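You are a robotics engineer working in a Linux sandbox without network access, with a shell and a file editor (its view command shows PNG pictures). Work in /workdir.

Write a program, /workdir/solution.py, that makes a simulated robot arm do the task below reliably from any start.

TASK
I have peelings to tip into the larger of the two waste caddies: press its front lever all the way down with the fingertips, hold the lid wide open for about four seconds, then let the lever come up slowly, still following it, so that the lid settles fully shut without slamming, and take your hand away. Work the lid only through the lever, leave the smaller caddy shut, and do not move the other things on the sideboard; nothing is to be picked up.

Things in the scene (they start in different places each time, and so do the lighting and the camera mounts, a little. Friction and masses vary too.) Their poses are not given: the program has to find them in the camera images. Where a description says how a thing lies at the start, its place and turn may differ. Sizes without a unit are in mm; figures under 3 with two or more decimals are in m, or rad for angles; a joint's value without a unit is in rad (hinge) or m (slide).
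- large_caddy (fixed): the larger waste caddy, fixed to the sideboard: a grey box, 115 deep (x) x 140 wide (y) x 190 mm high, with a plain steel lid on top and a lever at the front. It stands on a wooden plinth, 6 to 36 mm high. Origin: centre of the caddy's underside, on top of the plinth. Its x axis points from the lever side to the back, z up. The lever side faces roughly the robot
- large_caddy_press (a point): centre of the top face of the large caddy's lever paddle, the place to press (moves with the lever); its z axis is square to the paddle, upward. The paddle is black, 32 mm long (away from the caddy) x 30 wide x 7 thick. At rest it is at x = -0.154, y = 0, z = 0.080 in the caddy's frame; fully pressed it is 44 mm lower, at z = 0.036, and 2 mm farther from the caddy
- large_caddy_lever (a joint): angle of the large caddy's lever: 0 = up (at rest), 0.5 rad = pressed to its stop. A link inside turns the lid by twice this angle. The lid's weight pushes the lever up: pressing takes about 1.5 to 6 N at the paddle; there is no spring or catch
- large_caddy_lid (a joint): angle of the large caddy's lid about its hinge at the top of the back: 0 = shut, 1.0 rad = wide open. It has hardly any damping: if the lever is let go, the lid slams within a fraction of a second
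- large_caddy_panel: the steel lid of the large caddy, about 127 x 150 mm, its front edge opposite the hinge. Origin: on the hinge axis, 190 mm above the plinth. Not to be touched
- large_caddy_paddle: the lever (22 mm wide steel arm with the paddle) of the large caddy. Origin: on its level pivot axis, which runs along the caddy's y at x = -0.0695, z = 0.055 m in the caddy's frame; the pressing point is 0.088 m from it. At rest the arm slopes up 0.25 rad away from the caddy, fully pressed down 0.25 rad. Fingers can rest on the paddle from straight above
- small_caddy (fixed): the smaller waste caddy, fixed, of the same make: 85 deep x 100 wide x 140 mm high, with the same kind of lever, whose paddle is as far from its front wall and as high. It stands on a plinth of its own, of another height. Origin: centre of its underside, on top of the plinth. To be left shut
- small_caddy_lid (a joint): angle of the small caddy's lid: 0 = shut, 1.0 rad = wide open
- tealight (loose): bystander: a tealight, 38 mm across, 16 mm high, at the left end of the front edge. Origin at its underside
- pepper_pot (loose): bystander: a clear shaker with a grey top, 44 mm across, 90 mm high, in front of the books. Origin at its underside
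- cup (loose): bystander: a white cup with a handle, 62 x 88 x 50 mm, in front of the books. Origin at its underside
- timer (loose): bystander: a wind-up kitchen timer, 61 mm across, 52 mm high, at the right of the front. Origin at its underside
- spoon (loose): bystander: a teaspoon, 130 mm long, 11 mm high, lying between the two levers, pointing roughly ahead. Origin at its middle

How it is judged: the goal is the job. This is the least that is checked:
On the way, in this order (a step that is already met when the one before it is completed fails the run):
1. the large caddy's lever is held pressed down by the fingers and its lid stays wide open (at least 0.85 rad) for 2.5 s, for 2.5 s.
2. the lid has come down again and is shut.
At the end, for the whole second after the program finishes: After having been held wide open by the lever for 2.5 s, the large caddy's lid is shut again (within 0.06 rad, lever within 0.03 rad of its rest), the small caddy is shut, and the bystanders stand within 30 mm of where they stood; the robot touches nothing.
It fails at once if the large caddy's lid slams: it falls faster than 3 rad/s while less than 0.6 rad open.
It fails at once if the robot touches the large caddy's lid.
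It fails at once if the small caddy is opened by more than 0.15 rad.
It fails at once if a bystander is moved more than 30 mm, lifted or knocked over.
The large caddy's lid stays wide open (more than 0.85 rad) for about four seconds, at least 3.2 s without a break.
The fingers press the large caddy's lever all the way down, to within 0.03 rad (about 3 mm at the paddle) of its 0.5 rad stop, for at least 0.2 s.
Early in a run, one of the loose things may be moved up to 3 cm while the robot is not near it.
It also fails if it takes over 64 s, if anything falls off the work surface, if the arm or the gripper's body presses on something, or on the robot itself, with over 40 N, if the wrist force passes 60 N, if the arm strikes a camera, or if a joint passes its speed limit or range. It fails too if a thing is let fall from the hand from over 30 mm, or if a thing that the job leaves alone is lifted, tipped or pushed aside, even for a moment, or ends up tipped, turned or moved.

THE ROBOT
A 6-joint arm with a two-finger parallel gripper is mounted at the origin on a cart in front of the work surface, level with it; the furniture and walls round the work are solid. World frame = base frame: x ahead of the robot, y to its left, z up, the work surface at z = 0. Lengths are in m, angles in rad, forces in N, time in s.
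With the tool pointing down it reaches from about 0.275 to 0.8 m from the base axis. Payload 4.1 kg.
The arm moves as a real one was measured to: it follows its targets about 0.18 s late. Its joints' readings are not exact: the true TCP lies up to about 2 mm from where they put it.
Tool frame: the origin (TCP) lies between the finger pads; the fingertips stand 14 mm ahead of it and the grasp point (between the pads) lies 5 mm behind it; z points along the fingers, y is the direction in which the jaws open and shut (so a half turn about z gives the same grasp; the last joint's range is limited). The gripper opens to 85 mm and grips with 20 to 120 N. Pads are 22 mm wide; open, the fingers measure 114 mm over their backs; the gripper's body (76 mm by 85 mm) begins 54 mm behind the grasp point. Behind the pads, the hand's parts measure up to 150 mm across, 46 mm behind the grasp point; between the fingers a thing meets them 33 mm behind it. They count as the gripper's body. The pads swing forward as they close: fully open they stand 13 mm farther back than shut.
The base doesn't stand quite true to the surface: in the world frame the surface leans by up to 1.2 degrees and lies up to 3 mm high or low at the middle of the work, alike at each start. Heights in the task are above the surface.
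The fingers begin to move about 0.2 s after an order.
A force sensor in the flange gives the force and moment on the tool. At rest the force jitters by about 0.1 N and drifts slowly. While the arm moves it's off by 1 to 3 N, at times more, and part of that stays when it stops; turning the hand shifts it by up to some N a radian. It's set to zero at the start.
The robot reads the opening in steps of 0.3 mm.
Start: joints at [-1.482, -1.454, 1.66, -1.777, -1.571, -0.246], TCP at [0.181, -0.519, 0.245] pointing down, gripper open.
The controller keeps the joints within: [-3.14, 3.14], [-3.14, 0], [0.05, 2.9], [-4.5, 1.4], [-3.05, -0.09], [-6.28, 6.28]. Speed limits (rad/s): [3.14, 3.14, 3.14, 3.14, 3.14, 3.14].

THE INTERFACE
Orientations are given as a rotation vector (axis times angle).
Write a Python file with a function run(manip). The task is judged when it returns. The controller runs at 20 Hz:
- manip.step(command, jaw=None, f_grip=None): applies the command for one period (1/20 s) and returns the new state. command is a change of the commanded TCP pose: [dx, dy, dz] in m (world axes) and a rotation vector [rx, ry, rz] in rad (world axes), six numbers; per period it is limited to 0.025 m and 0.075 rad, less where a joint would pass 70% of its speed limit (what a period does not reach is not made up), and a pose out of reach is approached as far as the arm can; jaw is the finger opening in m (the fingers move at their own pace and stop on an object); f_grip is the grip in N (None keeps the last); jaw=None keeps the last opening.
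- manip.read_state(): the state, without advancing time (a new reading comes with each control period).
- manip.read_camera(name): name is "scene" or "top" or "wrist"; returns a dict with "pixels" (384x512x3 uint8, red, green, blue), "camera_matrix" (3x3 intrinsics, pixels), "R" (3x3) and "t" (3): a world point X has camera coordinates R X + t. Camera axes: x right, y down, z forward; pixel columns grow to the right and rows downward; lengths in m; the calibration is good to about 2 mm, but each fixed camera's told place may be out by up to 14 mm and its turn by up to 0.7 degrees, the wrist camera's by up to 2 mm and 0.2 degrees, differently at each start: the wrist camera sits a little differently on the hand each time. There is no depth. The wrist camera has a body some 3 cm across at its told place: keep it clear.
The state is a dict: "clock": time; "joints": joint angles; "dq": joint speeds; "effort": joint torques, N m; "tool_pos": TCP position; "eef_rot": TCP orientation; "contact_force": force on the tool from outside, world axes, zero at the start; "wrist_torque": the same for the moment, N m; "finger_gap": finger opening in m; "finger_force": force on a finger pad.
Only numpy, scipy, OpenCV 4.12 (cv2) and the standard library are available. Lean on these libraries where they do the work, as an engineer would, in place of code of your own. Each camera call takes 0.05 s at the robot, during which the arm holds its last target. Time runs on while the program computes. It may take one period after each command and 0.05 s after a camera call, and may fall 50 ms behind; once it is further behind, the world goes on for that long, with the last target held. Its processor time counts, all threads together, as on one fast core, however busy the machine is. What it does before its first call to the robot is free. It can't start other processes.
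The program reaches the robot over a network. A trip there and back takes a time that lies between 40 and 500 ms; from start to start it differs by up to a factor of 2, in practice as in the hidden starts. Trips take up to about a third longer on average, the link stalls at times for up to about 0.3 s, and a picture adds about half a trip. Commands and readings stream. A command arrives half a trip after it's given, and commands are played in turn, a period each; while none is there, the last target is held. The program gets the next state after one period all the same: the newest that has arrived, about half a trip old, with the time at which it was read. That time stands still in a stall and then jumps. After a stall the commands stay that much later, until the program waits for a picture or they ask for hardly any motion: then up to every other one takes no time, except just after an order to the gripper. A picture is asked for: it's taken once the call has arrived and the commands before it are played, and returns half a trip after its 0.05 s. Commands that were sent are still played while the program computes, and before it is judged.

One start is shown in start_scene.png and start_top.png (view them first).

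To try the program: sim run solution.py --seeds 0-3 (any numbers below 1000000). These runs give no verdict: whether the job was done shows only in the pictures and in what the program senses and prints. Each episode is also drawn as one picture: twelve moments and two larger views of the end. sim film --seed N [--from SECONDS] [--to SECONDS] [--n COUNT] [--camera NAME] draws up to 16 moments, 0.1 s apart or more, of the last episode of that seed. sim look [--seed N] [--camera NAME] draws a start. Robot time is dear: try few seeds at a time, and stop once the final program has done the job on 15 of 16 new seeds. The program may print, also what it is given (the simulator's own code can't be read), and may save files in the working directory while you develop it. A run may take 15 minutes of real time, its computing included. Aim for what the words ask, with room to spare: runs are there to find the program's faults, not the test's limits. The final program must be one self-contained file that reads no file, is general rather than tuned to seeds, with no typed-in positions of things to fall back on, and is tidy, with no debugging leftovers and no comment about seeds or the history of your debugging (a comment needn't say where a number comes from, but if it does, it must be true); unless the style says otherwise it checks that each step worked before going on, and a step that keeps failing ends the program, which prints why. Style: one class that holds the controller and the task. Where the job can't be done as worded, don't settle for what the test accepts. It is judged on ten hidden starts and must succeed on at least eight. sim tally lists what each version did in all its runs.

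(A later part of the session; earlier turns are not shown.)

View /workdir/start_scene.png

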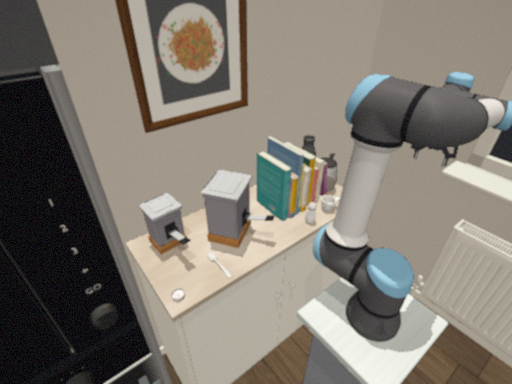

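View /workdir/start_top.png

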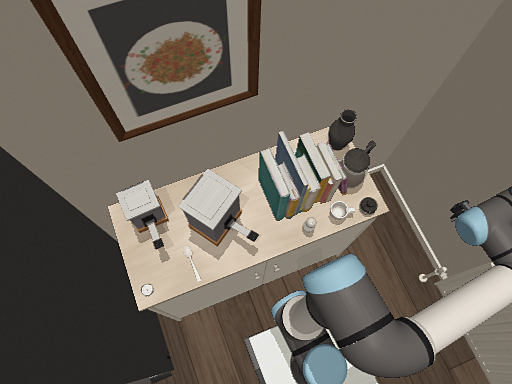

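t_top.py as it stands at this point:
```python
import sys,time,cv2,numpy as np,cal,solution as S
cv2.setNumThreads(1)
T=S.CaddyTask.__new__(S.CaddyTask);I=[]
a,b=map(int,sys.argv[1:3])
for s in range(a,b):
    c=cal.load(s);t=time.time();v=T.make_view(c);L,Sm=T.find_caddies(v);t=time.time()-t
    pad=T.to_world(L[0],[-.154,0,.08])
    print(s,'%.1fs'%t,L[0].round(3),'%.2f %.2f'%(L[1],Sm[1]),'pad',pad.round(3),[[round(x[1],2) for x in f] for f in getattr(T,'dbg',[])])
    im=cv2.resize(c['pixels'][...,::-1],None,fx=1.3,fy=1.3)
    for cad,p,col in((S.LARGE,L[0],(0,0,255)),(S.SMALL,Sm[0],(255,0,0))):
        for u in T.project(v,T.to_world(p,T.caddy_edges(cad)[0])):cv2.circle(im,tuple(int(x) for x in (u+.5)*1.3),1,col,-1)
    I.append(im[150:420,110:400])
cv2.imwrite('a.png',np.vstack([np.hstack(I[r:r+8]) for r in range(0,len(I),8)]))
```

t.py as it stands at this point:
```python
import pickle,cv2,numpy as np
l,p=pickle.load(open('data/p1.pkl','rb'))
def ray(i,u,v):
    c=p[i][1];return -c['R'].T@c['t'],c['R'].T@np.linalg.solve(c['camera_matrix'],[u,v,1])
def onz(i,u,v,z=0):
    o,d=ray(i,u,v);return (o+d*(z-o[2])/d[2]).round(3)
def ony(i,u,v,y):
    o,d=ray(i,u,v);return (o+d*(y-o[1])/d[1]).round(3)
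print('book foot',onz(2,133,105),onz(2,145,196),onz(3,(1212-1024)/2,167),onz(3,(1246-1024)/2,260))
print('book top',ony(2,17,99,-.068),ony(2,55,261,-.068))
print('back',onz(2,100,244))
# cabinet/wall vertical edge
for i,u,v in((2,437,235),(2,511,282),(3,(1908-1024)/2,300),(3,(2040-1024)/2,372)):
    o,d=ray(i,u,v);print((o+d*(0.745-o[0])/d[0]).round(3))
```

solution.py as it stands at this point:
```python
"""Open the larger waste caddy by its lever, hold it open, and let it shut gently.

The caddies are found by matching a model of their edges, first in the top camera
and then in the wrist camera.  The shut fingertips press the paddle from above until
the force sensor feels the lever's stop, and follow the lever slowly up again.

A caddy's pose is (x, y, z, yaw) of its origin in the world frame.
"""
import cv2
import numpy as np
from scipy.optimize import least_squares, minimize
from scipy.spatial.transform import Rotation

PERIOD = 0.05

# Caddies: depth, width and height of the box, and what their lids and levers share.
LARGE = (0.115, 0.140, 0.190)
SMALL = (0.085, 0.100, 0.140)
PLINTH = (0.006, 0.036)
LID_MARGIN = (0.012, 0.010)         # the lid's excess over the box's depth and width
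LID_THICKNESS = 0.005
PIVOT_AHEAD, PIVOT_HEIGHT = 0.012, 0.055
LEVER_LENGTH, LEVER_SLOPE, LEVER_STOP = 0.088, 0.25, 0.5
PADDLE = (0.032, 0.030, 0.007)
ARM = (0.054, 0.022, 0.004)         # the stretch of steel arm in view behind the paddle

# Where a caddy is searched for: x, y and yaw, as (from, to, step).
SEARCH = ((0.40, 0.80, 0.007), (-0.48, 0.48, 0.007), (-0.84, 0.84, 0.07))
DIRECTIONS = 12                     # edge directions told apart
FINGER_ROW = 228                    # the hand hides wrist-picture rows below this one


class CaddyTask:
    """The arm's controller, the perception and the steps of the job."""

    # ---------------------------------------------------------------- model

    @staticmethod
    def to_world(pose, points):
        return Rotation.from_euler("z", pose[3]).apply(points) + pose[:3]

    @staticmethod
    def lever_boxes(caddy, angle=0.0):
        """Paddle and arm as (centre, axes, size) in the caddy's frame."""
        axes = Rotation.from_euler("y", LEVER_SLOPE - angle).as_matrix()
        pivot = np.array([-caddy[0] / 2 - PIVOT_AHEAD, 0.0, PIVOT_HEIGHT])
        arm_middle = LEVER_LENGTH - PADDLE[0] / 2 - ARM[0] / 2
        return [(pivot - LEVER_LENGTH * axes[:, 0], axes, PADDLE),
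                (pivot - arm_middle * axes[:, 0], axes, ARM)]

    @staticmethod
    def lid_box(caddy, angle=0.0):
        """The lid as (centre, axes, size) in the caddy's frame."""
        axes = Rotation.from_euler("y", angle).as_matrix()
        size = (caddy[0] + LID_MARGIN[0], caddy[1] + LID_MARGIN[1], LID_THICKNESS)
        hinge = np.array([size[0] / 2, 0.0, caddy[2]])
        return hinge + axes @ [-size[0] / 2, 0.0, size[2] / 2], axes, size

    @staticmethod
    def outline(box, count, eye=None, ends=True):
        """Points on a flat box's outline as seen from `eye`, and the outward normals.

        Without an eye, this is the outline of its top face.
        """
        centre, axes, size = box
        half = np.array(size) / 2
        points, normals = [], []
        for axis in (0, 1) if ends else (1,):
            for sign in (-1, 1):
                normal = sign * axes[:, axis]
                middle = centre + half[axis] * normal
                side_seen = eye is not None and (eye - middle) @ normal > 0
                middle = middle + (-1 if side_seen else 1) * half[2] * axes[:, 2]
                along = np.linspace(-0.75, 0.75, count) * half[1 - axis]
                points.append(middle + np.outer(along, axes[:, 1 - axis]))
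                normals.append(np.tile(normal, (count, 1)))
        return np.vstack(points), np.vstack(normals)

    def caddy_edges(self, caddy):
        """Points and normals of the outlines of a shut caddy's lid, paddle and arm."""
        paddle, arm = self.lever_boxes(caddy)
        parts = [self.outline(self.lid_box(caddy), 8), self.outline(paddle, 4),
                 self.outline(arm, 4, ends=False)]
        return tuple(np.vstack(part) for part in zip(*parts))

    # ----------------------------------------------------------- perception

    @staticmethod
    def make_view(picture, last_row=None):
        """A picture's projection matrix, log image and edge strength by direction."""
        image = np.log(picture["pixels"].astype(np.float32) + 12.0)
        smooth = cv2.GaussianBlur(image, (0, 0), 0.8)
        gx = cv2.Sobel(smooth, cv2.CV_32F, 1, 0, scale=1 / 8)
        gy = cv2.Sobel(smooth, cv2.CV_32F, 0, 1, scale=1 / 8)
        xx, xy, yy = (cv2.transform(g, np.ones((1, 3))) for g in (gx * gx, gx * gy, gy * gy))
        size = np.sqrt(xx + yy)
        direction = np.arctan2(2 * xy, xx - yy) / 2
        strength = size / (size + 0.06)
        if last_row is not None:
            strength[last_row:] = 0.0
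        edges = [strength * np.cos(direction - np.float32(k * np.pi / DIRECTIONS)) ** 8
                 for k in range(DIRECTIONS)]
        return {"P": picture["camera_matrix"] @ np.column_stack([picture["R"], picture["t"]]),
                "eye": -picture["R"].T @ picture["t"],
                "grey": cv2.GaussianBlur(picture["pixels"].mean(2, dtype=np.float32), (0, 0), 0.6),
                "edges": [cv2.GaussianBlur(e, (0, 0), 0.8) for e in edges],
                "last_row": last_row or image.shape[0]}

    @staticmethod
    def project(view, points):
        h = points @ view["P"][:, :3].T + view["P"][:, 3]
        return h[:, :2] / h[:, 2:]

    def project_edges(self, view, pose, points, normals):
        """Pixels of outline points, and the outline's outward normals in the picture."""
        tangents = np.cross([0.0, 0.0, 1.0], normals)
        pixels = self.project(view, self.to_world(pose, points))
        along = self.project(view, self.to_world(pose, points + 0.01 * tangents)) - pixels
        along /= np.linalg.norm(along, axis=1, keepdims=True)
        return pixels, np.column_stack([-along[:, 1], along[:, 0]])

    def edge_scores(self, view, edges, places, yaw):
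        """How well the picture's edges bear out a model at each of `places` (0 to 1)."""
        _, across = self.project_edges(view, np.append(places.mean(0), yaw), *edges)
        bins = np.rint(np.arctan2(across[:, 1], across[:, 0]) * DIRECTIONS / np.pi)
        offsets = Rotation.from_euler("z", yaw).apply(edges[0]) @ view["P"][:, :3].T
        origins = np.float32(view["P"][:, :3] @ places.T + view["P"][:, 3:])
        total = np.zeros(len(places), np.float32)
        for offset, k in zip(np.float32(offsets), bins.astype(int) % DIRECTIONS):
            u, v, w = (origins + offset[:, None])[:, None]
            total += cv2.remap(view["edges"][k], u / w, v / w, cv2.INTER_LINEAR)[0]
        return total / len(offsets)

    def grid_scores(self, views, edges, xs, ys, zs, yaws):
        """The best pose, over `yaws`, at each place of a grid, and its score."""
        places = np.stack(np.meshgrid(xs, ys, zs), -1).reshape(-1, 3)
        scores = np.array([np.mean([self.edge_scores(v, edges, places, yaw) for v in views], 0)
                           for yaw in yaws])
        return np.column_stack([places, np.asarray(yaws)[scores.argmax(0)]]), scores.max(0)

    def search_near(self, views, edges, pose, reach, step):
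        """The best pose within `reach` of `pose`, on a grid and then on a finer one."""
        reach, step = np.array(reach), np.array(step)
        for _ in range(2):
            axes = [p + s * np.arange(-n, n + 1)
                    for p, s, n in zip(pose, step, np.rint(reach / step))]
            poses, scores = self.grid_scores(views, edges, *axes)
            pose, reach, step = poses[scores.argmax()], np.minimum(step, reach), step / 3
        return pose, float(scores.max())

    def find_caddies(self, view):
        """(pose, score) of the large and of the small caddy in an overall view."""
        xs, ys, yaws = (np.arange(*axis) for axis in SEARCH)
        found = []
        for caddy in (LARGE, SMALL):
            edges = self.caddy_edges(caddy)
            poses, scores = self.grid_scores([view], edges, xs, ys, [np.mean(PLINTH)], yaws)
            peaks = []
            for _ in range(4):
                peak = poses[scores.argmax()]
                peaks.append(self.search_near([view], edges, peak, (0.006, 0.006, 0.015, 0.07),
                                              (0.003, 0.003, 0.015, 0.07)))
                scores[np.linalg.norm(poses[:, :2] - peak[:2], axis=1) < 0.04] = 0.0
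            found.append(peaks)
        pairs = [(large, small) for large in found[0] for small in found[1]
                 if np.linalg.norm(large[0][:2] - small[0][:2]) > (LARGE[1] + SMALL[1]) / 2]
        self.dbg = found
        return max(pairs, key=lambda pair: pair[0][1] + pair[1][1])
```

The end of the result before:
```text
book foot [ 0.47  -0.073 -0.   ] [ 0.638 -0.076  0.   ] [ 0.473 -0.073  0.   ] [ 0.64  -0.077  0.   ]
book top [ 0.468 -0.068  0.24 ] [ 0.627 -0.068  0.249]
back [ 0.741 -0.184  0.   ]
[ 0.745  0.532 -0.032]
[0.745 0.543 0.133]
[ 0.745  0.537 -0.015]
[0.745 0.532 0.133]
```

```bash
cd /workdir; python3 - <<'E'
s=open('solution.py').read()
s=s.replace("        self.dbg = found\n","")
s=s.replace("import least_squares, minimize","import least_squares")
s=s.replace('''FINGER_ROW = 228                    # the hand hides wrist-picture rows below this one
''','''FINGER_ROW = 228                    # the hand hides wrist-picture rows below this one
MIN_MATCH = 0.44                    # edge score below which a caddy counts as not found

# The shut hand.  Its heading is the direction from the wrist camera to the fingers.
TIP_AHEAD = 0.014
TIP_HALF = (0.011, 0.007)           # half size of the fingertips, along and across the heading
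HAND_PLAN = np.array([(x, y) for x in (-0.022, 0.022) for y in (-0.068, 0.068)]
                     + [(x, y) for x in (-0.040, 0.040) for y in (-0.043, 0.043)]
                     + [(x, y) for x in (-0.100, -0.062) for y in (-0.035, 0.003)])

# Built-in obstacles to keep the hand away from: x from, x to, y from, y to.
KEEP_OUT = ((0.46, 0.75, -0.46, -0.065),    # the row of books
            (0.00, 0.75, 0.525, 1.000))     # the tall cabinet
TRAVEL_HEIGHT = 0.35                # clears the books and the caddies
TRAVEL_RADIUS = 0.42
SURVEY_MAX_Y = 0.40                 # keeps the hand off the cabinet while it looks
HOVER = 0.035                       # fingertips above the paddle before and after pressing

# Pressing.
LEVER_SPEED = 0.016                 # about 0.4 rad/s at the lid
CREEP_SPEED = 0.003
CREEP_FROM = 0.005                  # above the expected stop
CREEP_TO = 0.008                    # below the expected stop
STOP_FORCE = 14.0
MAX_FORCE = 30.0
WIDE_OPEN = 0.85
OPEN_TIME = 4.2
''')
s=s.replace('''    # ---------------------------------------------------------------- model
''','''    def __init__(self, manip):
        self.manip = manip
        self.state = manip.read_state()
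        tool_x = Rotation.from_rotvec(self.state["eef_rot"]).apply([1.0, 0.0, 0.0])
        heading = np.arctan2(-tool_x[1], -tool_x[0])
        # The hand always points down, so its target is (x, y, z, heading).  The heading
        # is unwrapped such that it turns along with the base on the way to the work.
        self.target = np.append(self.state["tool_pos"], heading % (2 * np.pi) - 2 * np.pi)
        self.force_zero = np.zeros(3)

    # ----------------------------------------------------------- controller

    def step(self, target, jaw=None):
        change = target - self.target
        self.state = self.manip.step([*change[:3], 0.0, 0.0, change[3]], jaw=jaw)
        self.target = np.array(target, float)

    def force(self):
        return self.state["contact_force"] - self.force_zero

    def move(self, goal, speed=0.2, swing=False, jaw=None):
        """Move smoothly to `goal`: in a line, or with `swing` in an arc about the base."""
        ends = np.array([self.target, goal], float)
        duration = max(np.linalg.norm(ends[1, :3] - ends[0, :3]) / speed,
                       abs(ends[1, 3] - ends[0, 3]) / 0.8, 0.6)
        if swing:
            ends[:, 0], ends[:, 1] = np.hypot(*ends[:, :2].T), np.arctan2(ends[:, 1], ends[:, 0])
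        for phase in np.linspace(0.0, np.pi, int(duration / PERIOD) + 2)[1:]:
            target = ends[0] + (ends[1] - ends[0]) * (1 - np.cos(phase)) / 2
            if swing:
                target[:2] = target[0] * np.cos(target[1]), target[0] * np.sin(target[1])
            self.step(target, jaw)

    def move_to_height(self, z, speed=0.15):
        self.move([*self.target[:2], z, self.target[3]], speed)

    def settle(self):
        """Hold the target until the arm is seen to rest there."""
        for _ in range(50):
            self.step(self.target)
            if (np.linalg.norm(self.state["tool_pos"] - self.target[:3]) < 0.001
                    and np.abs(self.state["dq"]).max() < 0.008):
                return
        raise RuntimeError("the arm did not come to rest at its target")

    def look(self, camera):
        picture = self.manip.read_camera(camera)
        self.state = self.manip.read_state()
        return self.make_view(picture, FINGER_ROW if camera == "wrist" else None)

    # ---------------------------------------------------------------- model
''')
s+='''
    def lever_edge_points(self, view, pose, reach):
        """Pair points of the lever's outline with the steps in brightness next to them.

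        The paddle is darker than what surrounds it; the arm may be darker or brighter.
        """
        eye = Rotation.from_euler("z", -pose[3]).apply(view["eye"] - pose[:3])
        paddle, arm = self.lever_boxes(LARGE)
        on_paddle, on_arm = self.outline(paddle, 10, eye), self.outline(arm, 8, eye, ends=False)
        points, normals = (np.vstack(part) for part in zip(on_paddle, on_arm))
        pixels, across = self.project_edges(view, pose, points, normals)
        outward = self.project(view, self.to_world(pose, points + 0.005 * normals)) - pixels
        across *= np.sign(np.sum(across * outward, 1, keepdims=True))
        shifts = np.arange(-reach, reach + 0.01, 0.25)
        lines = np.float32(pixels[:, None] + shifts[:, None] * across[:, None])
        profiles = cv2.remap(view["grey"], lines[..., 0], lines[..., 1], cv2.INTER_CUBIC)
        slopes = np.gradient(profiles, shifts, axis=1)
        slopes[len(on_paddle[0]):] = np.abs(slopes[len(on_paddle[0]):])
        best = slopes.argmax(1)
        seen = ((slopes.max(1) > 5.0) & (best > 0) & (best < len(shifts) - 1)
                & (pixels[:, 1] < view["last_row"]))
        found = lines[np.arange(len(best)), best]
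        return points[seen], found[seen], across[seen]

    def fit_lever(self, views, pose):
        """Fit the resting lever to wrist views; also the share of its outline confirmed."""
        def misfit(pose, pairs):
            return np.concatenate([
                np.sum((self.project(view, self.to_world(pose, points)) - found) * across, 1)
                for view, (points, found, across) in zip(views, pairs)])

        for reach in (5.0, 3.0, 2.0):
            pairs = [self.lever_edge_points(view, pose, reach) for view in views]
            if sum(len(pair[0]) for pair in pairs) < 10:
                return pose, 0.0
            fit = least_squares(misfit, pose, args=(pairs,), loss="soft_l1", f_scale=0.5,
                                x_scale=(0.001, 0.001, 0.001, 0.01))
            pose = fit.x
        return pose, np.sum(np.abs(fit.fun) < 1.0) / (56 * len(views))

    # ------------------------------------------------------------- planning

    def press_point(self, pose, angle=0.0):
        centre, axes, size = self.lever_boxes(LARGE, angle)[0]
        return self.to_world(pose, centre + axes[:, 2] * size[2] / 2)

    def press_height(self, pose, angle):
        """TCP height at which an edge of the fingertips holds the lever at `angle`."""
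        turn = self.target[3] - pose[3]
        reach = TIP_HALF[0] * abs(np.cos(turn)) + TIP_HALF[1] * abs(np.sin(turn))
        return (self.press_point(pose, angle)[2] + TIP_AHEAD
                + reach * abs(np.tan(LEVER_SLOPE - angle)))

    def choose_heading(self, large, small):
        """The heading nearest the lever's own that leaves room all round the hand."""
        corners = np.array([(-1, -1, 0), (1, -1, 0), (1, 1, 0), (-1, 1, 0)])
        obstacles = [[(x0, y0), (x1, y0), (x1, y1), (x0, y1)] for x0, x1, y0, y1 in KEEP_OUT]
        obstacles += [self.to_world(pose, corners * self.lid_box(caddy)[2] / 2)[:, :2]
                      for caddy, pose in ((LARGE, large), (SMALL, small))]
        plan = np.column_stack([HAND_PLAN, np.zeros(len(HAND_PLAN))])

        def room(heading):
            hand = self.to_world(np.append(self.press_point(large), heading), plan)
            return min(-cv2.pointPolygonTest(np.float32(obstacle), tuple(point[:2]), True)
                       for obstacle in obstacles for point in hand)

        heading = max(large[3] + np.linspace(-1.0, 1.0, 21),
                      key=lambda h: min(room(h), 0.035) - 0.005 * abs(h - large[3]))
        if room(heading) < 0.008:
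            raise RuntimeError("there is no room for the hand at the lever")
        self.room = room(heading)
        return heading

    # ---------------------------------------------------------------- steps

    def locate_caddies(self):
        for _ in range(3):
            (large, large_match), (small, small_match) = self.find_caddies(self.look("top"))
            if min(large_match, small_match) > MIN_MATCH:
                return large, small
        raise RuntimeError("the top camera does not show both caddies")

    def travel_to(self, goal):
        """Rise from the start, shutting the fingers, and swing round above everything."""
        bearing = np.arctan2(self.target[1], self.target[0])
        self.move([TRAVEL_RADIUS * np.cos(bearing), TRAVEL_RADIUS * np.sin(bearing),
                   TRAVEL_HEIGHT, self.target[3]], jaw=0.0)
        self.move(goal, swing=True)

    def survey(self, rough):
        """Look down on the large caddy from two sides and return its pose and the views."""
        middle = self.to_world(rough, [-0.03, 0.0, 0.0])
        left = min(middle[1] + 0.08, SURVEY_MAX_Y)
        stations = [[middle[0], y, TRAVEL_HEIGHT, 0.0] for y in (left - 0.16, left)]
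        self.travel_to(stations[0])
        views = []
        for station in stations:
            self.move(station)
            self.settle()
            views.append(self.look("wrist"))
        start = np.array([*rough[:2], np.mean(PLINTH), rough[3]])
        pose, match = self.search_near(views, self.caddy_edges(LARGE), start,
                                       (0.045, 0.045, 0.024, 0.09), (0.003, 0.003, 0.004, 0.03))
        fitted, share = self.fit_lever(views, pose)
        print("survey", rough.round(4), pose.round(4), match, fitted.round(4), share)
        return fitted, views

    def run(self):
        rough, small = self.locate_caddies()
        large, views = self.survey(rough)
        small[:2] += large[:2] - rough[:2]
        heading = self.choose_heading(large, small)
        place = self.press_point(large, LEVER_STOP)[:2]
        self.move([*place, TRAVEL_HEIGHT, heading])
        self.move_to_height(self.press_height(large, 0.0) + HOVER)
        self.settle()
        large, share = self.fit_lever(views + [self.look("wrist")], large)
        print("hover", large.round(4), share, heading, self.room)
        self.move([*self.press_point(large, LEVER_STOP)[:2], self.press_height(large, 0.0) + 0.008, heading], 0.05)
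        self.settle()
        self.look("scene")
        self.force_zero = self.state["contact_force"].copy()
        stop = self.press_height(large, LEVER_STOP)
        self.move_to_height(stop + CREEP_FROM, LEVER_SPEED)
        while self.force()[2] < STOP_FORCE and self.target[2] > stop - CREEP_TO:
            self.step(self.target - [0, 0, 0.002 * PERIOD, 0])
        print("stop", stop, self.target, self.state["tool_pos"], self.force())
        for _ in range(20):
            self.step(self.target)
        for c in ("top", "scene", "wrist"):
            self.look(c)
        self.move_to_height(self.press_height(large, 0.0) + 0.008, LEVER_SPEED)
        self.move_to_height(self.press_height(large, 0.0) + HOVER)
        self.settle()
        self.look("wrist")


def run(manip):
    try:
        CaddyTask(manip).run()
    except RuntimeError as reason:
        print(f"Stopped: {reason}.")
'''
open('solution.py','w').write(s)
E
cat > wrap.txt <<'E'


_run = run
def run(manip):
    import pickle, os, time
    log, pics = [], []
    class M:
        def step(s, c, **k):
            st = manip.step(c, **k); log.append((np.array(c), st)); return st
        def read_state(s): return manip.read_state()
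        def read_camera(s, n):
            p = manip.read_camera(n); pics.append((n, p, manip.read_state())); return p
    try: _run(M())
    finally:
        n = '/workdir/data/r%03d.pkl' % int(abs(pics[0][1]['t'][0]) * 1e6 % 1000)
        pickle.dump((log, pics), open(n, 'wb')); print(n)
E
cat > t.py <<'E'
import pickle,numpy as np,solution as S
l,p=pickle.load(open('data/p1.pkl','rb'))
T=S.CaddyTask.__new__(S.CaddyTask)
V=[None]+[T.make_view(p[i][1],228) for i in range(1,6)]
pose,m=T.search_near([V[2],V[4]],T.caddy_edges(S.LARGE),np.array([.591,.281,.021,0]),(0.045, 0.045, 0.024, 0.09), (0.003, 0.003, 0.004, 0.03));print(pose,m)
for ii in((2,4),(1,4),(3,4),(2,5),(2,4,5),(1,2,3,4,5)):
    q,s=T.fit_lever([V[i] for i in ii],pose);print(ii,T.press_point(q).round(4),q[3].round(3),s)
E
python3 t.py
```

```text
[0.582 0.282 0.005 0.01 ] 0.4298015832901001
(2, 4) [0.4277 0.2806 0.0871] 0.006 0.5982142857142857
(1, 4) [0.4269 0.2803 0.0877] -0.024 0.6339285714285714
(3, 4) [0.4275 0.2804 0.0876] -0.006 0.6339285714285714
(2, 5) [0.429  0.2808 0.0846] 0.013 0.5803571428571429
(2, 4, 5) [0.4282 0.2806 0.0863] 0.009 0.5773809523809523
(1, 2, 3, 4, 5) [0.4285 0.2807 0.0853] 0.014 0.6285714285714286
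```

```bash
cd /workdir; cat >> t.py <<'E'
import cv2
q,s=T.fit_lever([V[i] for i in (2,3,4,5)],pose);I=[]
for i in (2,3,4,5):
    v=V[i];pts,f,a=T.lever_edge_points(v,q,3.);u=T.project(v,T.to_world(q,pts))
    c=T.project(v,T.press_point(q)[None])[0].astype(int)-[30,25]
    im=cv2.resize(p[i][1]['pixels'][c[1]:c[1]+100,c[0]:c[0]+60,::-1],None,fx=8,fy=8,interpolation=cv2.INTER_NEAREST)
    for x,y in zip(u,f):
        cv2.circle(im,tuple(((x-c+.5)*8).astype(int).tolist()),2,(0,0,255),-1);cv2.circle(im,tuple(((y-c+.5)*8).astype(int).tolist()),2,(0,255,0),-1)
    I.append(im);print(np.sum((f-u)*a,1).round(1))
cv2.imwrite('a.png',np.hstack(I))
E
python3 t.py
```

View /workdir/a.png

```text
[0.582 0.282 0.005 0.01 ] 0.4298015832901001
(2, 4) [0.4277 0.2806 0.0871] 0.006 0.5982142857142857
(1, 4) [0.4269 0.2803 0.0877] -0.024 0.6339285714285714
(3, 4) [0.4275 0.2804 0.0876] -0.006 0.6339285714285714
(2, 5) [0.429  0.2808 0.0846] 0.013 0.5803571428571429
(2, 4, 5) [0.4282 0.2806 0.0863] 0.009 0.5773809523809523
(1, 2, 3, 4, 5) [0.4285 0.2807 0.0853] 0.014 0.6285714285714286
[-1.3 -1.  -1.3 -1.  -1.  -1.  -1.  -1.  -1.2 -1.3  0.3 -0.5 -0.5 -0.8
 -0.5 -0.5 -0.5 -0.5 -0.2 -0.2 -1.8 -1.8 -1.2 -1.5 -1.7 -1.3 -1.5 -1.8
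 -1.  -1.2 -0.   0.3 -0.2 -0.  -0.3  0.   0.3 -0.2  0.  -0.3 -2.3 -2.5
 -2.3 -2.5 -2.2 -0.5 -2.2 -0.5  0.   0.8  0.2 -0.  -0.2 -0.3 -0.2 -0.3]
[-2.2 -2.  -2.  -2.  -2.  -2.  -2.  -2.  -2.2 -2.2  0.3 -0.5 -0.5 -0.3
 -0.3 -0.2 -0.2 -0.3 -0.2 -0.  -2.  -1.3 -1.5 -1.8 -1.  -1.2 -1.5 -1.5
 -1.  -1.3 -0.5 -0.5 -0.3 -0.5 -0.5 -0.3 -0.5 -0.3 -0.  -0.5 -2.3 -2.3
 -2.5 -0.2 -2.2 -0.3  0.  -2.  -0.5 -0.  -0.3 -0.5  0.  -0.5  0.3 -0.3]
[ 2.5  2.5  2.5  2.5  2.5  2.5  2.2  2.2 -1.5 -1.7  0.  -0.8 -0.8 -0.8
 -0.8 -0.7 -0.8 -0.7 -0.5 -0.5 -0.3 -0.   0.3 -0.3  0.   0.2  0.5 -0.
 -0.   0.3 -1.5 -1.  -1.  -1.  -1.3 -0.8 -1.  -1.  -0.  -0.   0.5  0.2
 -2.  -2.5 -2.  -2.5 -2.5 -2.5 -2.2]
[-2.8  0.5 -0.2 -0.2 -0.3 -0.2 -0.  -0.   0.   0.2  1.  -0.5 -0.5 -0.3
 -0.2 -0.2 -0.2 -0.2  0.  -0.  -0.  -0.5 -0.5 -0.5 -0.5 -0.3 -0.5 -0.5
 -0.5 -0.5 -0.5 -1.  -1.  -0.  -1.5]
```

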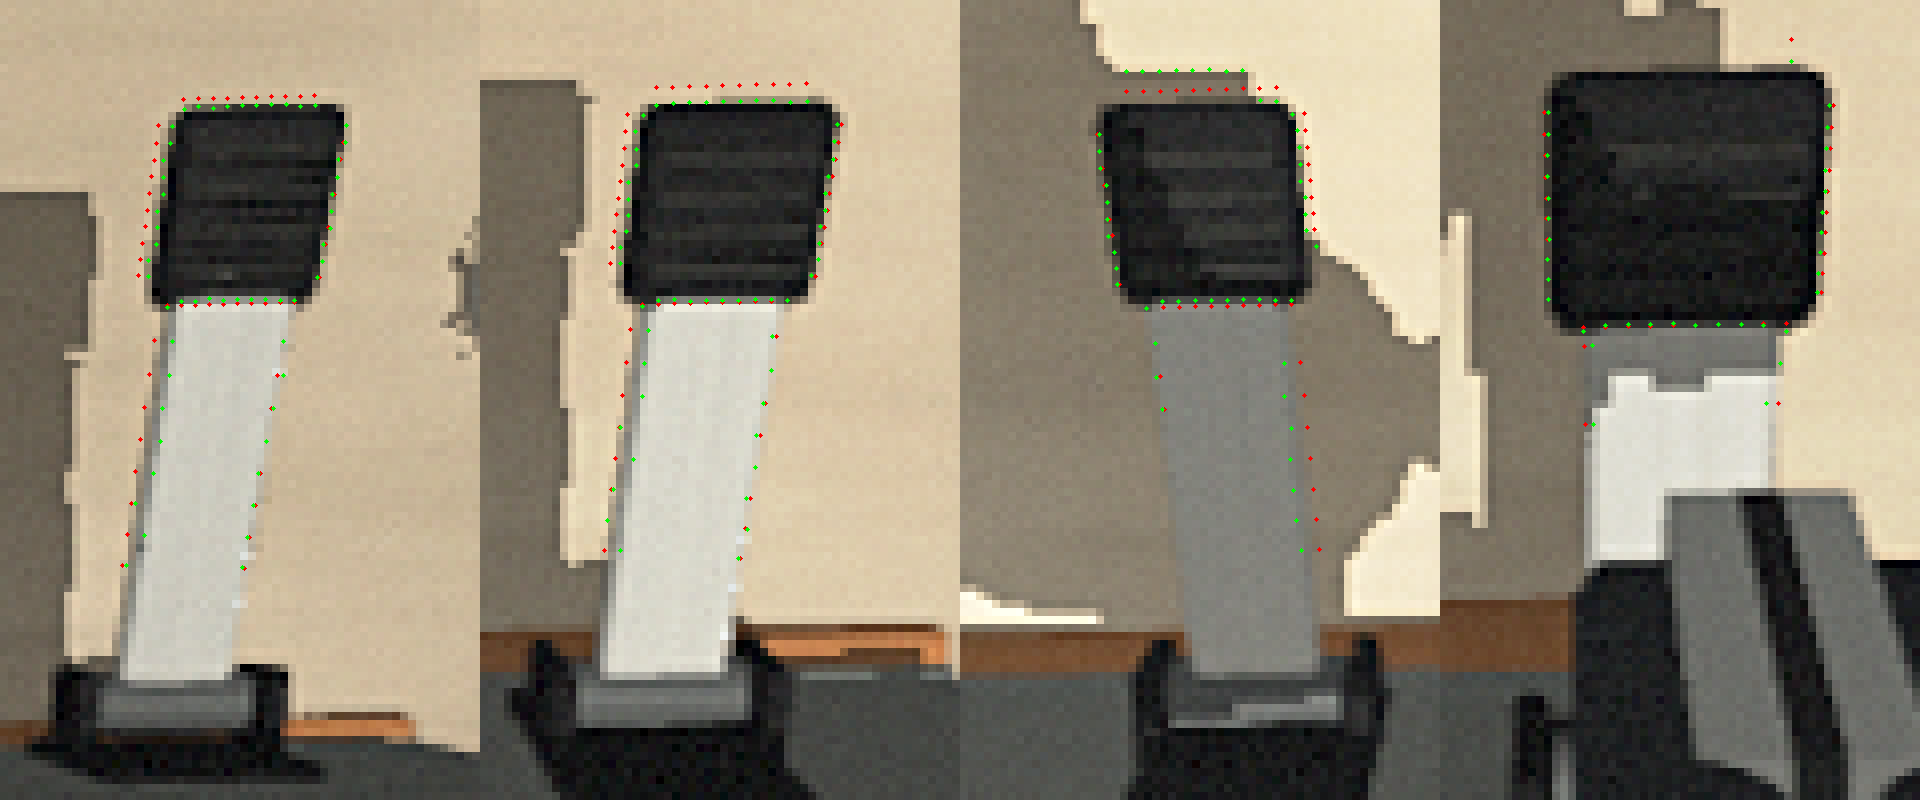

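```bash
cd /workdir; python3 - <<'E'
s=open('solution.py').read()
a=s.index("    @staticmethod\n    def lever_boxes");b=s.index("    # ----------------------------------------------------------- perception")
s=s[:a]+'''    @staticmethod
    def lever_plates(caddy, angle=0.0):
        """Paddle and arm as flat plates (centre, axes, size) in the caddy's frame."""
        axes = Rotation.from_euler("y", LEVER_SLOPE - angle).as_matrix()
        pivot = np.array([-caddy[0] / 2 - PIVOT_AHEAD, 0.0, PIVOT_HEIGHT])
        face = pivot + OUTLINE_RISE * axes[:, 2]
        arm_middle = LEVER_LENGTH - PADDLE[0] / 2 - ARM[0] / 2
        return [(face - LEVER_LENGTH * axes[:, 0], axes, np.array(PADDLE)),
                (face - arm_middle * axes[:, 0], axes, np.array(ARM))]

    @staticmethod
    def lid_plate(caddy, angle=0.0):
        """The lid as a flat plate (centre, axes, size) in the caddy's frame."""
        axes = Rotation.from_euler("y", angle).as_matrix()
        size = np.add(caddy[:2], LID_MARGIN)
        hinge = np.array([size[0] / 2, 0.0, caddy[2]])
        return hinge + axes @ [-size[0] / 2, 0.0, OUTLINE_RISE], axes, size

    @staticmethod
    def outline(plate, count, ends=True):
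        """`count` points on each edge of a plate, and the edges' anticlockwise directions."""
        centre, axes, size = plate
        points, tangents = [], []
        for axis in (0, 1) if ends else (1,):
            for normal in (-axes[:, axis], axes[:, axis]):
                tangent = np.cross(axes[:, 2], normal)
                along = np.linspace(-0.75, 0.75, count) * size[1 - axis] / 2
                points.append(centre + normal * size[axis] / 2 + np.outer(along, tangent))
                tangents.append(np.tile(tangent, (count, 1)))
        return np.vstack(points), np.vstack(tangents)

    def caddy_edges(self, caddy):
        """The outlines of a shut caddy's lid, paddle and arm."""
        paddle, arm = self.lever_plates(caddy)
        parts = [self.outline(self.lid_plate(caddy), 8), self.outline(paddle, 4),
                 self.outline(arm, 4, ends=False)]
        return tuple(np.vstack(part) for part in zip(*parts))

'''+s[b:]
s=s.replace('''LID_THICKNESS = 0.005
''','')
s=s.replace('''PADDLE = (0.032, 0.030, 0.007)
ARM = (0.054, 0.022, 0.004)         # the stretch''','''PADDLE, PADDLE_THICKNESS = (0.032, 0.030), 0.007
OUTLINE_RISE = 0.002                # of the parts' rounded outlines above their axes
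ARM = (0.054, 0.022)                # the stretch''')
s=s.replace('''pose, points, normals):
        """Pixels of outline points, and the outline's outward normals in the picture."""
        tangents = np.cross([0.0, 0.0, 1.0], normals)
''','''pose, points, tangents):
        """Pixels of outline points, and the outline's outward normals in the picture."""
''')
s=s.replace('''                "eye": -picture["R"].T @ picture["t"],
                "grey": cv2.GaussianBlur(picture["pixels"].mean(2, dtype=np.float32), (0, 0), 0.6),
''','''                "grey": smooth.mean(2),
''')
a=s.index("        eye = Rotation.from_euler");b=s.index("        shifts = np.arange")
s=s[:a]+'''        paddle, arm = self.lever_plates(LARGE)
        on_paddle, on_arm = self.outline(paddle, 10), self.outline(arm, 6, ends=False)
        points, tangents = (np.vstack(part) for part in zip(on_paddle, on_arm))
        pixels, across = self.project_edges(view, pose, points, tangents)
'''+s[b:]
s=s.replace("slopes.max(1) > 5.0","slopes.max(1) > 0.05").replace("56 * len","52 * len")
s=s.replace('''        centre, axes, size = self.lever_boxes(LARGE, angle)[0]
        return self.to_world(pose, centre + axes[:, 2] * size[2] / 2)''','''        centre, axes, _ = self.lever_plates(LARGE, angle)[0]
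        return self.to_world(pose, centre + axes[:, 2] * (PADDLE_THICKNESS / 2 - OUTLINE_RISE))''')
s=s.replace("[(-1, -1, 0), (1, -1, 0), (1, 1, 0), (-1, 1, 0)]","[(-1, -1, 0), (1, -1, 0), (1, 1, 0), (-1, 1, 0)]").replace("corners * self.lid_box(caddy)[2] / 2","corners * np.add(caddy, (*LID_MARGIN, 0)) / 2")
open('solution.py','w').write(s)
E
python3 t.py; OMP_NUM_THREADS=1 python3 t_top.py 0 8
```

```text
[0.582      0.282      0.00766667 0.01      ] 0.4337402582168579
(2, 4) [0.4283 0.2807 0.0865] 0.026 0.7692307692307693
(1, 4) [0.4284 0.2803 0.0855] 0.008 0.7980769230769231
(3, 4) [0.4284 0.2805 0.0864] 0.021 0.7788461538461539
(2, 5) [0.4288 0.2808 0.086 ] 0.021 0.8076923076923077
(2, 4, 5) [0.4284 0.2807 0.0868] 0.019 0.75
(1, 2, 3, 4, 5) [0.4285 0.2806 0.0863] 0.021 0.7884615384615384
[-1.3 -1.  -1.  -1.  -1.  -1.  -0.8 -0.8 -0.7 -0.8  0.2 -0.5 -0.5 -0.5
 -0.5 -1.3 -1.3 -1.  -0.3  0.  -0.5 -0.8  0.  -0.5 -0.8  0.  -0.3 -0.5
 -0.5 -0.  -0.2  0.  -0.2  0.5  0.  -0.  -0.3 -0.  -0.3  0.3 -1.2 -1.2
 -1.2 -1.5 -1.3 -1.  -0.5 -0.5 -0.2 -0.3]
[-0.7 -0.5 -0.5 -0.5 -0.3 -0.3 -0.3 -0.3 -0.2  0.  -0.2 -0.2 -0.2 -0.3
 -0.3 -0.  -0.  -0.   0.   0.3 -0.  -0.3 -0.5 -0.5 -0.  -0.2 -0.2  0.2
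 -0.   0.  -0.5 -0.5 -0.2 -0.3 -0.  -0.3 -0.2  0.  -0.2 -0.5 -1.5 -1.3
 -1.   1.3 -1.3  0. ]
[ 0.  -0.  -0.   0.3  0.2  0.3  0.2  0.3  0.5 -0.2 -0.7 -0.8 -0.7 -0.8
 -0.5 -0.5 -0.5 -0.5 -0.2 -0.3 -0.5 -0.3  0.2 -0.3 -0.2  0.3  0.5 -0.
  0.   0.2 -0.7 -0.5 -0.5 -0.2  0.  -0.7 -0.5 -0.2 -0.2 -0. ]
[ 0.   0.  -0.   0.3  0.3  0.3  0.5  0.5  0.5  0.5  1.  -0.   0.3  0.3
  0.3  0.3  0.5  0.5  0.5  0.7 -0.8 -0.5 -0.5 -0.5 -0.2 -0.2 -0.2 -0.3
 -0.  -0.  -0.2 -0.5 -0.5 -0.5 -0.8  0.  -0.3 -0.2 -0.3 -0.5 -2.3 -1.
 -1.7 -0.2]
0 0.4s [ 0.592  0.281  0.001 -0.   ] 0.58 0.62 pad [0.438 0.281 0.081] []
1 0.5s [ 0.64   0.067  0.001 -0.093] 0.61 0.58 pad [0.487 0.081 0.081] []
2 0.4s [ 0.575  0.346  0.001 -0.513] 0.59 0.56 pad [0.441 0.422 0.081] []
3 0.4s [0.63  0.118 0.016 0.35 ] 0.64 0.62 pad [0.485 0.065 0.096] []
4 0.4s [ 0.656  0.247  0.026 -0.21 ] 0.68 0.57 pad [0.505 0.279 0.106] []
5 0.4s [ 0.627  0.056  0.011 -0.047] 0.63 0.57 pad [0.473 0.063 0.091] []
6 0.4s [ 0.535  0.245 -0.009  0.117] 0.60 0.63 pad [0.382 0.227 0.071] []
7 0.4s [ 0.605  0.094  0.016 -0.187] 0.59 0.54 pad [0.454 0.123 0.096] []
```

```bash
cd /workdir; cat solution.py wrap.txt > dev.py; sim run dev.py --seeds 0
cat > plot.py <<'E'
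import pickle,sys,numpy as np,cv2
log,pics=pickle.load(open(sys.argv[1],'rb'))
z=pics[0][2]['tool_pos'][2]+np.cumsum([c[2] for c,s in log]);zm=np.array([s['tool_pos'][2] for c,s in log])
for i,(c,s) in enumerate(log):
    if zm[i]<zm.min()+.056 and i%(2 if zm[i]<zm.min()+.003 else 5)==0: print('%.2f cmd %.1f z %.1f'%(s['clock'],z[i]*1e3,zm[i]*1e3),s['contact_force'].round(1),s['finger_gap'])
I=[p['pixels'][...,::-1] for n,p,s in pics]
while len(I)%3:I.append(I[0]*0)
cv2.imwrite('a.png',np.vstack([np.hstack(I[r:r+3]) for r in range(0,len(I),3)]))
E
python3 plot.py $(ls -t data/r*.pkl|head -1)
```

View /workdir/a.png

```text
seed 0: ran (29.73 s, 1.12 s of it while the program computed)
  peaks (forces smoothed over 0.04 s; joint_speed as a share of its limit): {'wrist_N': 23.39, 'joint_speed': 0.28}
  printed:
    survey [ 0.592  0.281  0.001 -0.   ] [0.581  0.282  0.0063 0.01  ] 0.5175767540931702 [0.5821 0.2808 0.0064 0.0013] 0.7980769230769231
    hover [5.820e-01 2.807e-01 6.100e-03 2.000e-04] 0.6858974358974359 0.0013420370186522097 0.05039836973211575
    stop 0.0595470404602233 [0.42640937 0.28070828 0.05594704 0.00134204] [0.42702408 0.28086131 0.05740472] [-2.16643371 -1.13341668 14.65831097]
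    /workdir/data/r880.pkl
seed 0 drawn, picture: /workdir/pics/film_3_0.png
1 run
13.58 cmd 111.1 z 111.7 [  7.4 -16.1   0.4] 0.0
14.18 cmd 110.8 z 111.1 [  7.6 -16.4   0.4] 0.0
14.43 cmd 109.0 z 110.9 [  7.5 -16.5   0.2] 0.0
14.69 cmd 105.7 z 109.3 [  7.4 -16.3   0.1] 0.0
14.93 cmd 101.2 z 106.3 [  7.7 -16.5   0.1] 0.0
15.18 cmd 95.7 z 102.1 [  4.1 -16.7   6.5] -0.0
15.43 cmd 89.7 z 97.0 [  3.6 -16.8   5.5] -0.0
15.69 cmd 83.5 z 90.9 [  3.9 -16.3   5.2] -0.0
15.94 cmd 77.6 z 84.7 [  3.2 -15.5   4.9] -0.0
16.18 cmd 72.5 z 79.1 [  2.6 -16.2   5. ] -0.0
16.40 cmd 68.4 z 74.3 [  2.2 -16.6   4.7] -0.0
16.69 cmd 65.7 z 69.5 [  4.3 -15.4   3.9] -0.0
16.93 cmd 64.6 z 66.7 [  7.  -16.3   3.9] -0.0
17.19 cmd 64.2 z 65.1 [  7.7 -15.8   4.2] -0.0
17.43 cmd 63.7 z 64.6 [  7.8 -16.2   3.8] -0.0
17.68 cmd 63.2 z 64.1 [  7.9 -16.4   3.3] -0.0
17.94 cmd 62.7 z 63.6 [  8.4 -16.    3.7] -0.0
18.17 cmd 62.2 z 63.2 [  9.1 -15.5   3.8] -0.0
18.38 cmd 61.7 z 62.8 [  9.1 -15.8   4. ] -0.0
18.68 cmd 61.2 z 62.3 [  9.5 -15.7   4.2] -0.0
18.93 cmd 60.7 z 61.8 [ 10.2 -16.    3.8] -0.0
19.18 cmd 60.2 z 61.2 [  9.9 -16.3   4.2] -0.0
19.43 cmd 59.7 z 60.7 [ 10.  -15.9   3.7] -0.0
19.69 cmd 59.2 z 60.2 [ 10.3 -15.9   4. ] -0.0
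19.73 cmd 59.1 z 60.1 [ 10.2 -15.8   4.3] -0.0
19.83 cmd 58.9 z 59.9 [ 10.  -15.7   4. ] -0.0
19.93 cmd 58.7 z 59.7 [ 10.2 -15.9   4.1] -0.0
20.03 cmd 58.5 z 59.5 [ 10.1 -15.9   4. ] -0.0
20.14 cmd 58.3 z 59.3 [  9.8 -16.    4.1] -0.0
20.24 cmd 58.1 z 59.1 [  9.9 -15.7   4.1] -0.0
20.33 cmd 57.9 z 58.9 [  9.8 -15.8   4. ] -0.0
20.43 cmd 57.7 z 58.7 [ 10.2 -16.2   3.8] -0.0
20.52 cmd 57.5 z 58.5 [  9.8 -16.1   3.8] -0.0
20.62 cmd 57.3 z 58.3 [ 10.1 -15.8   3.5] -0.0
20.73 cmd 57.1 z 58.0 [ 10.  -15.6   3.7] -0.0
20.83 cmd 56.9 z 57.8 [  9.8 -16.2   4.3] -0.0
20.93 cmd 56.7 z 57.7 [  9.2 -16.1   5.3] -0.0
21.02 cmd 56.5 z 57.6 [  8.1 -16.3   8. ] -0.0
21.14 cmd 56.3 z 57.5 [  6.6 -17.   11.3] -0.0
21.24 cmd 56.1 z 57.4 [  5.4 -17.7  13.9] -0.0
21.33 cmd 56.0 z 57.4 [  4.7 -17.9  16.5] -0.0
21.43 cmd 56.0 z 57.3 [  2.9 -18.5  19.1] -0.0
21.54 cmd 56.0 z 57.2 [  1.6 -18.8  21.8] -0.0
21.63 cmd 56.0 z 57.2 [  1.4 -19.   22.1] -0.0
21.73 cmd 56.0 z 57.2 [  1.2 -18.8  22.3] -0.0
21.84 cmd 56.0 z 57.2 [  1.3 -18.9  22.7] -0.0
21.94 cmd 56.0 z 57.2 [  1.  -18.8  22.6] -0.0
22.04 cmd 56.0 z 57.2 [  1.1 -18.9  22.6] -0.0
22.14 cmd 56.0 z 57.2 [  1.4 -18.8  22.9] -0.0
22.15 cmd 56.0 z 57.2 [  0.7 -18.7  22.6] -0.0
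23.38 cmd 56.0 z 57.2 [  1.  -18.6  22.5] -0.0
23.49 cmd 56.2 z 57.2 [  1.5 -18.6  22.8] -0.0
23.58 cmd 56.7 z 57.2 [  1.4 -18.7  22.1] -0.0
23.68 cmd 57.3 z 57.2 [  1.5 -19.   21.5] -0.0
23.77 cmd 58.2 z 57.3 [  3.5 -18.1  17.4] -0.0
23.88 cmd 59.3 z 57.5 [  6.5 -17.    9.8] -0.0
23.98 cmd 60.6 z 57.8 [  9.2 -16.1   2.7] -0.0
24.06 cmd 62.1 z 58.3 [  8.8 -16.1   2.3] -0.0
24.06 cmd 63.8 z 58.3 [  8.8 -16.1   2.3] -0.0
24.06 cmd 65.6 z 58.3 [  8.8 -16.1   2.3] -0.0
24.49 cmd 69.7 z 61.6 [  5.7 -16.5   2.4] -0.0
24.73 cmd 75.5 z 64.8 [  2.1 -16.5   2.5] -0.0
24.97 cmd 81.6 z 69.5 [  2.5 -16.3   3. ] -0.0
25.23 cmd 87.9 z 75.6 [  2.6 -17.4   3.6] -0.0
25.48 cmd 93.9 z 81.9 [  4.2 -16.5   4. ] -0.0
25.73 cmd 99.4 z 88.3 [  8.  -16.3   4.6] -0.0
25.98 cmd 104.1 z 94.6 [ 12.3 -16.1   3.8] -0.0
26.24 cmd 107.7 z 100.2 [ 12.  -16.5   2.7] -0.0
26.47 cmd 110.1 z 103.8 [  7.8 -16.7  -0.5] 0.0
26.73 cmd 111.1 z 107.7 [  7.3 -16.7  -0.8] 0.0
26.92 cmd 117.8 z 109.5 [  7.4 -16.6  -0.8] 0.0
27.24 cmd 134.1 z 111.7 [  7.7 -15.8  -0.7] 0.0
```

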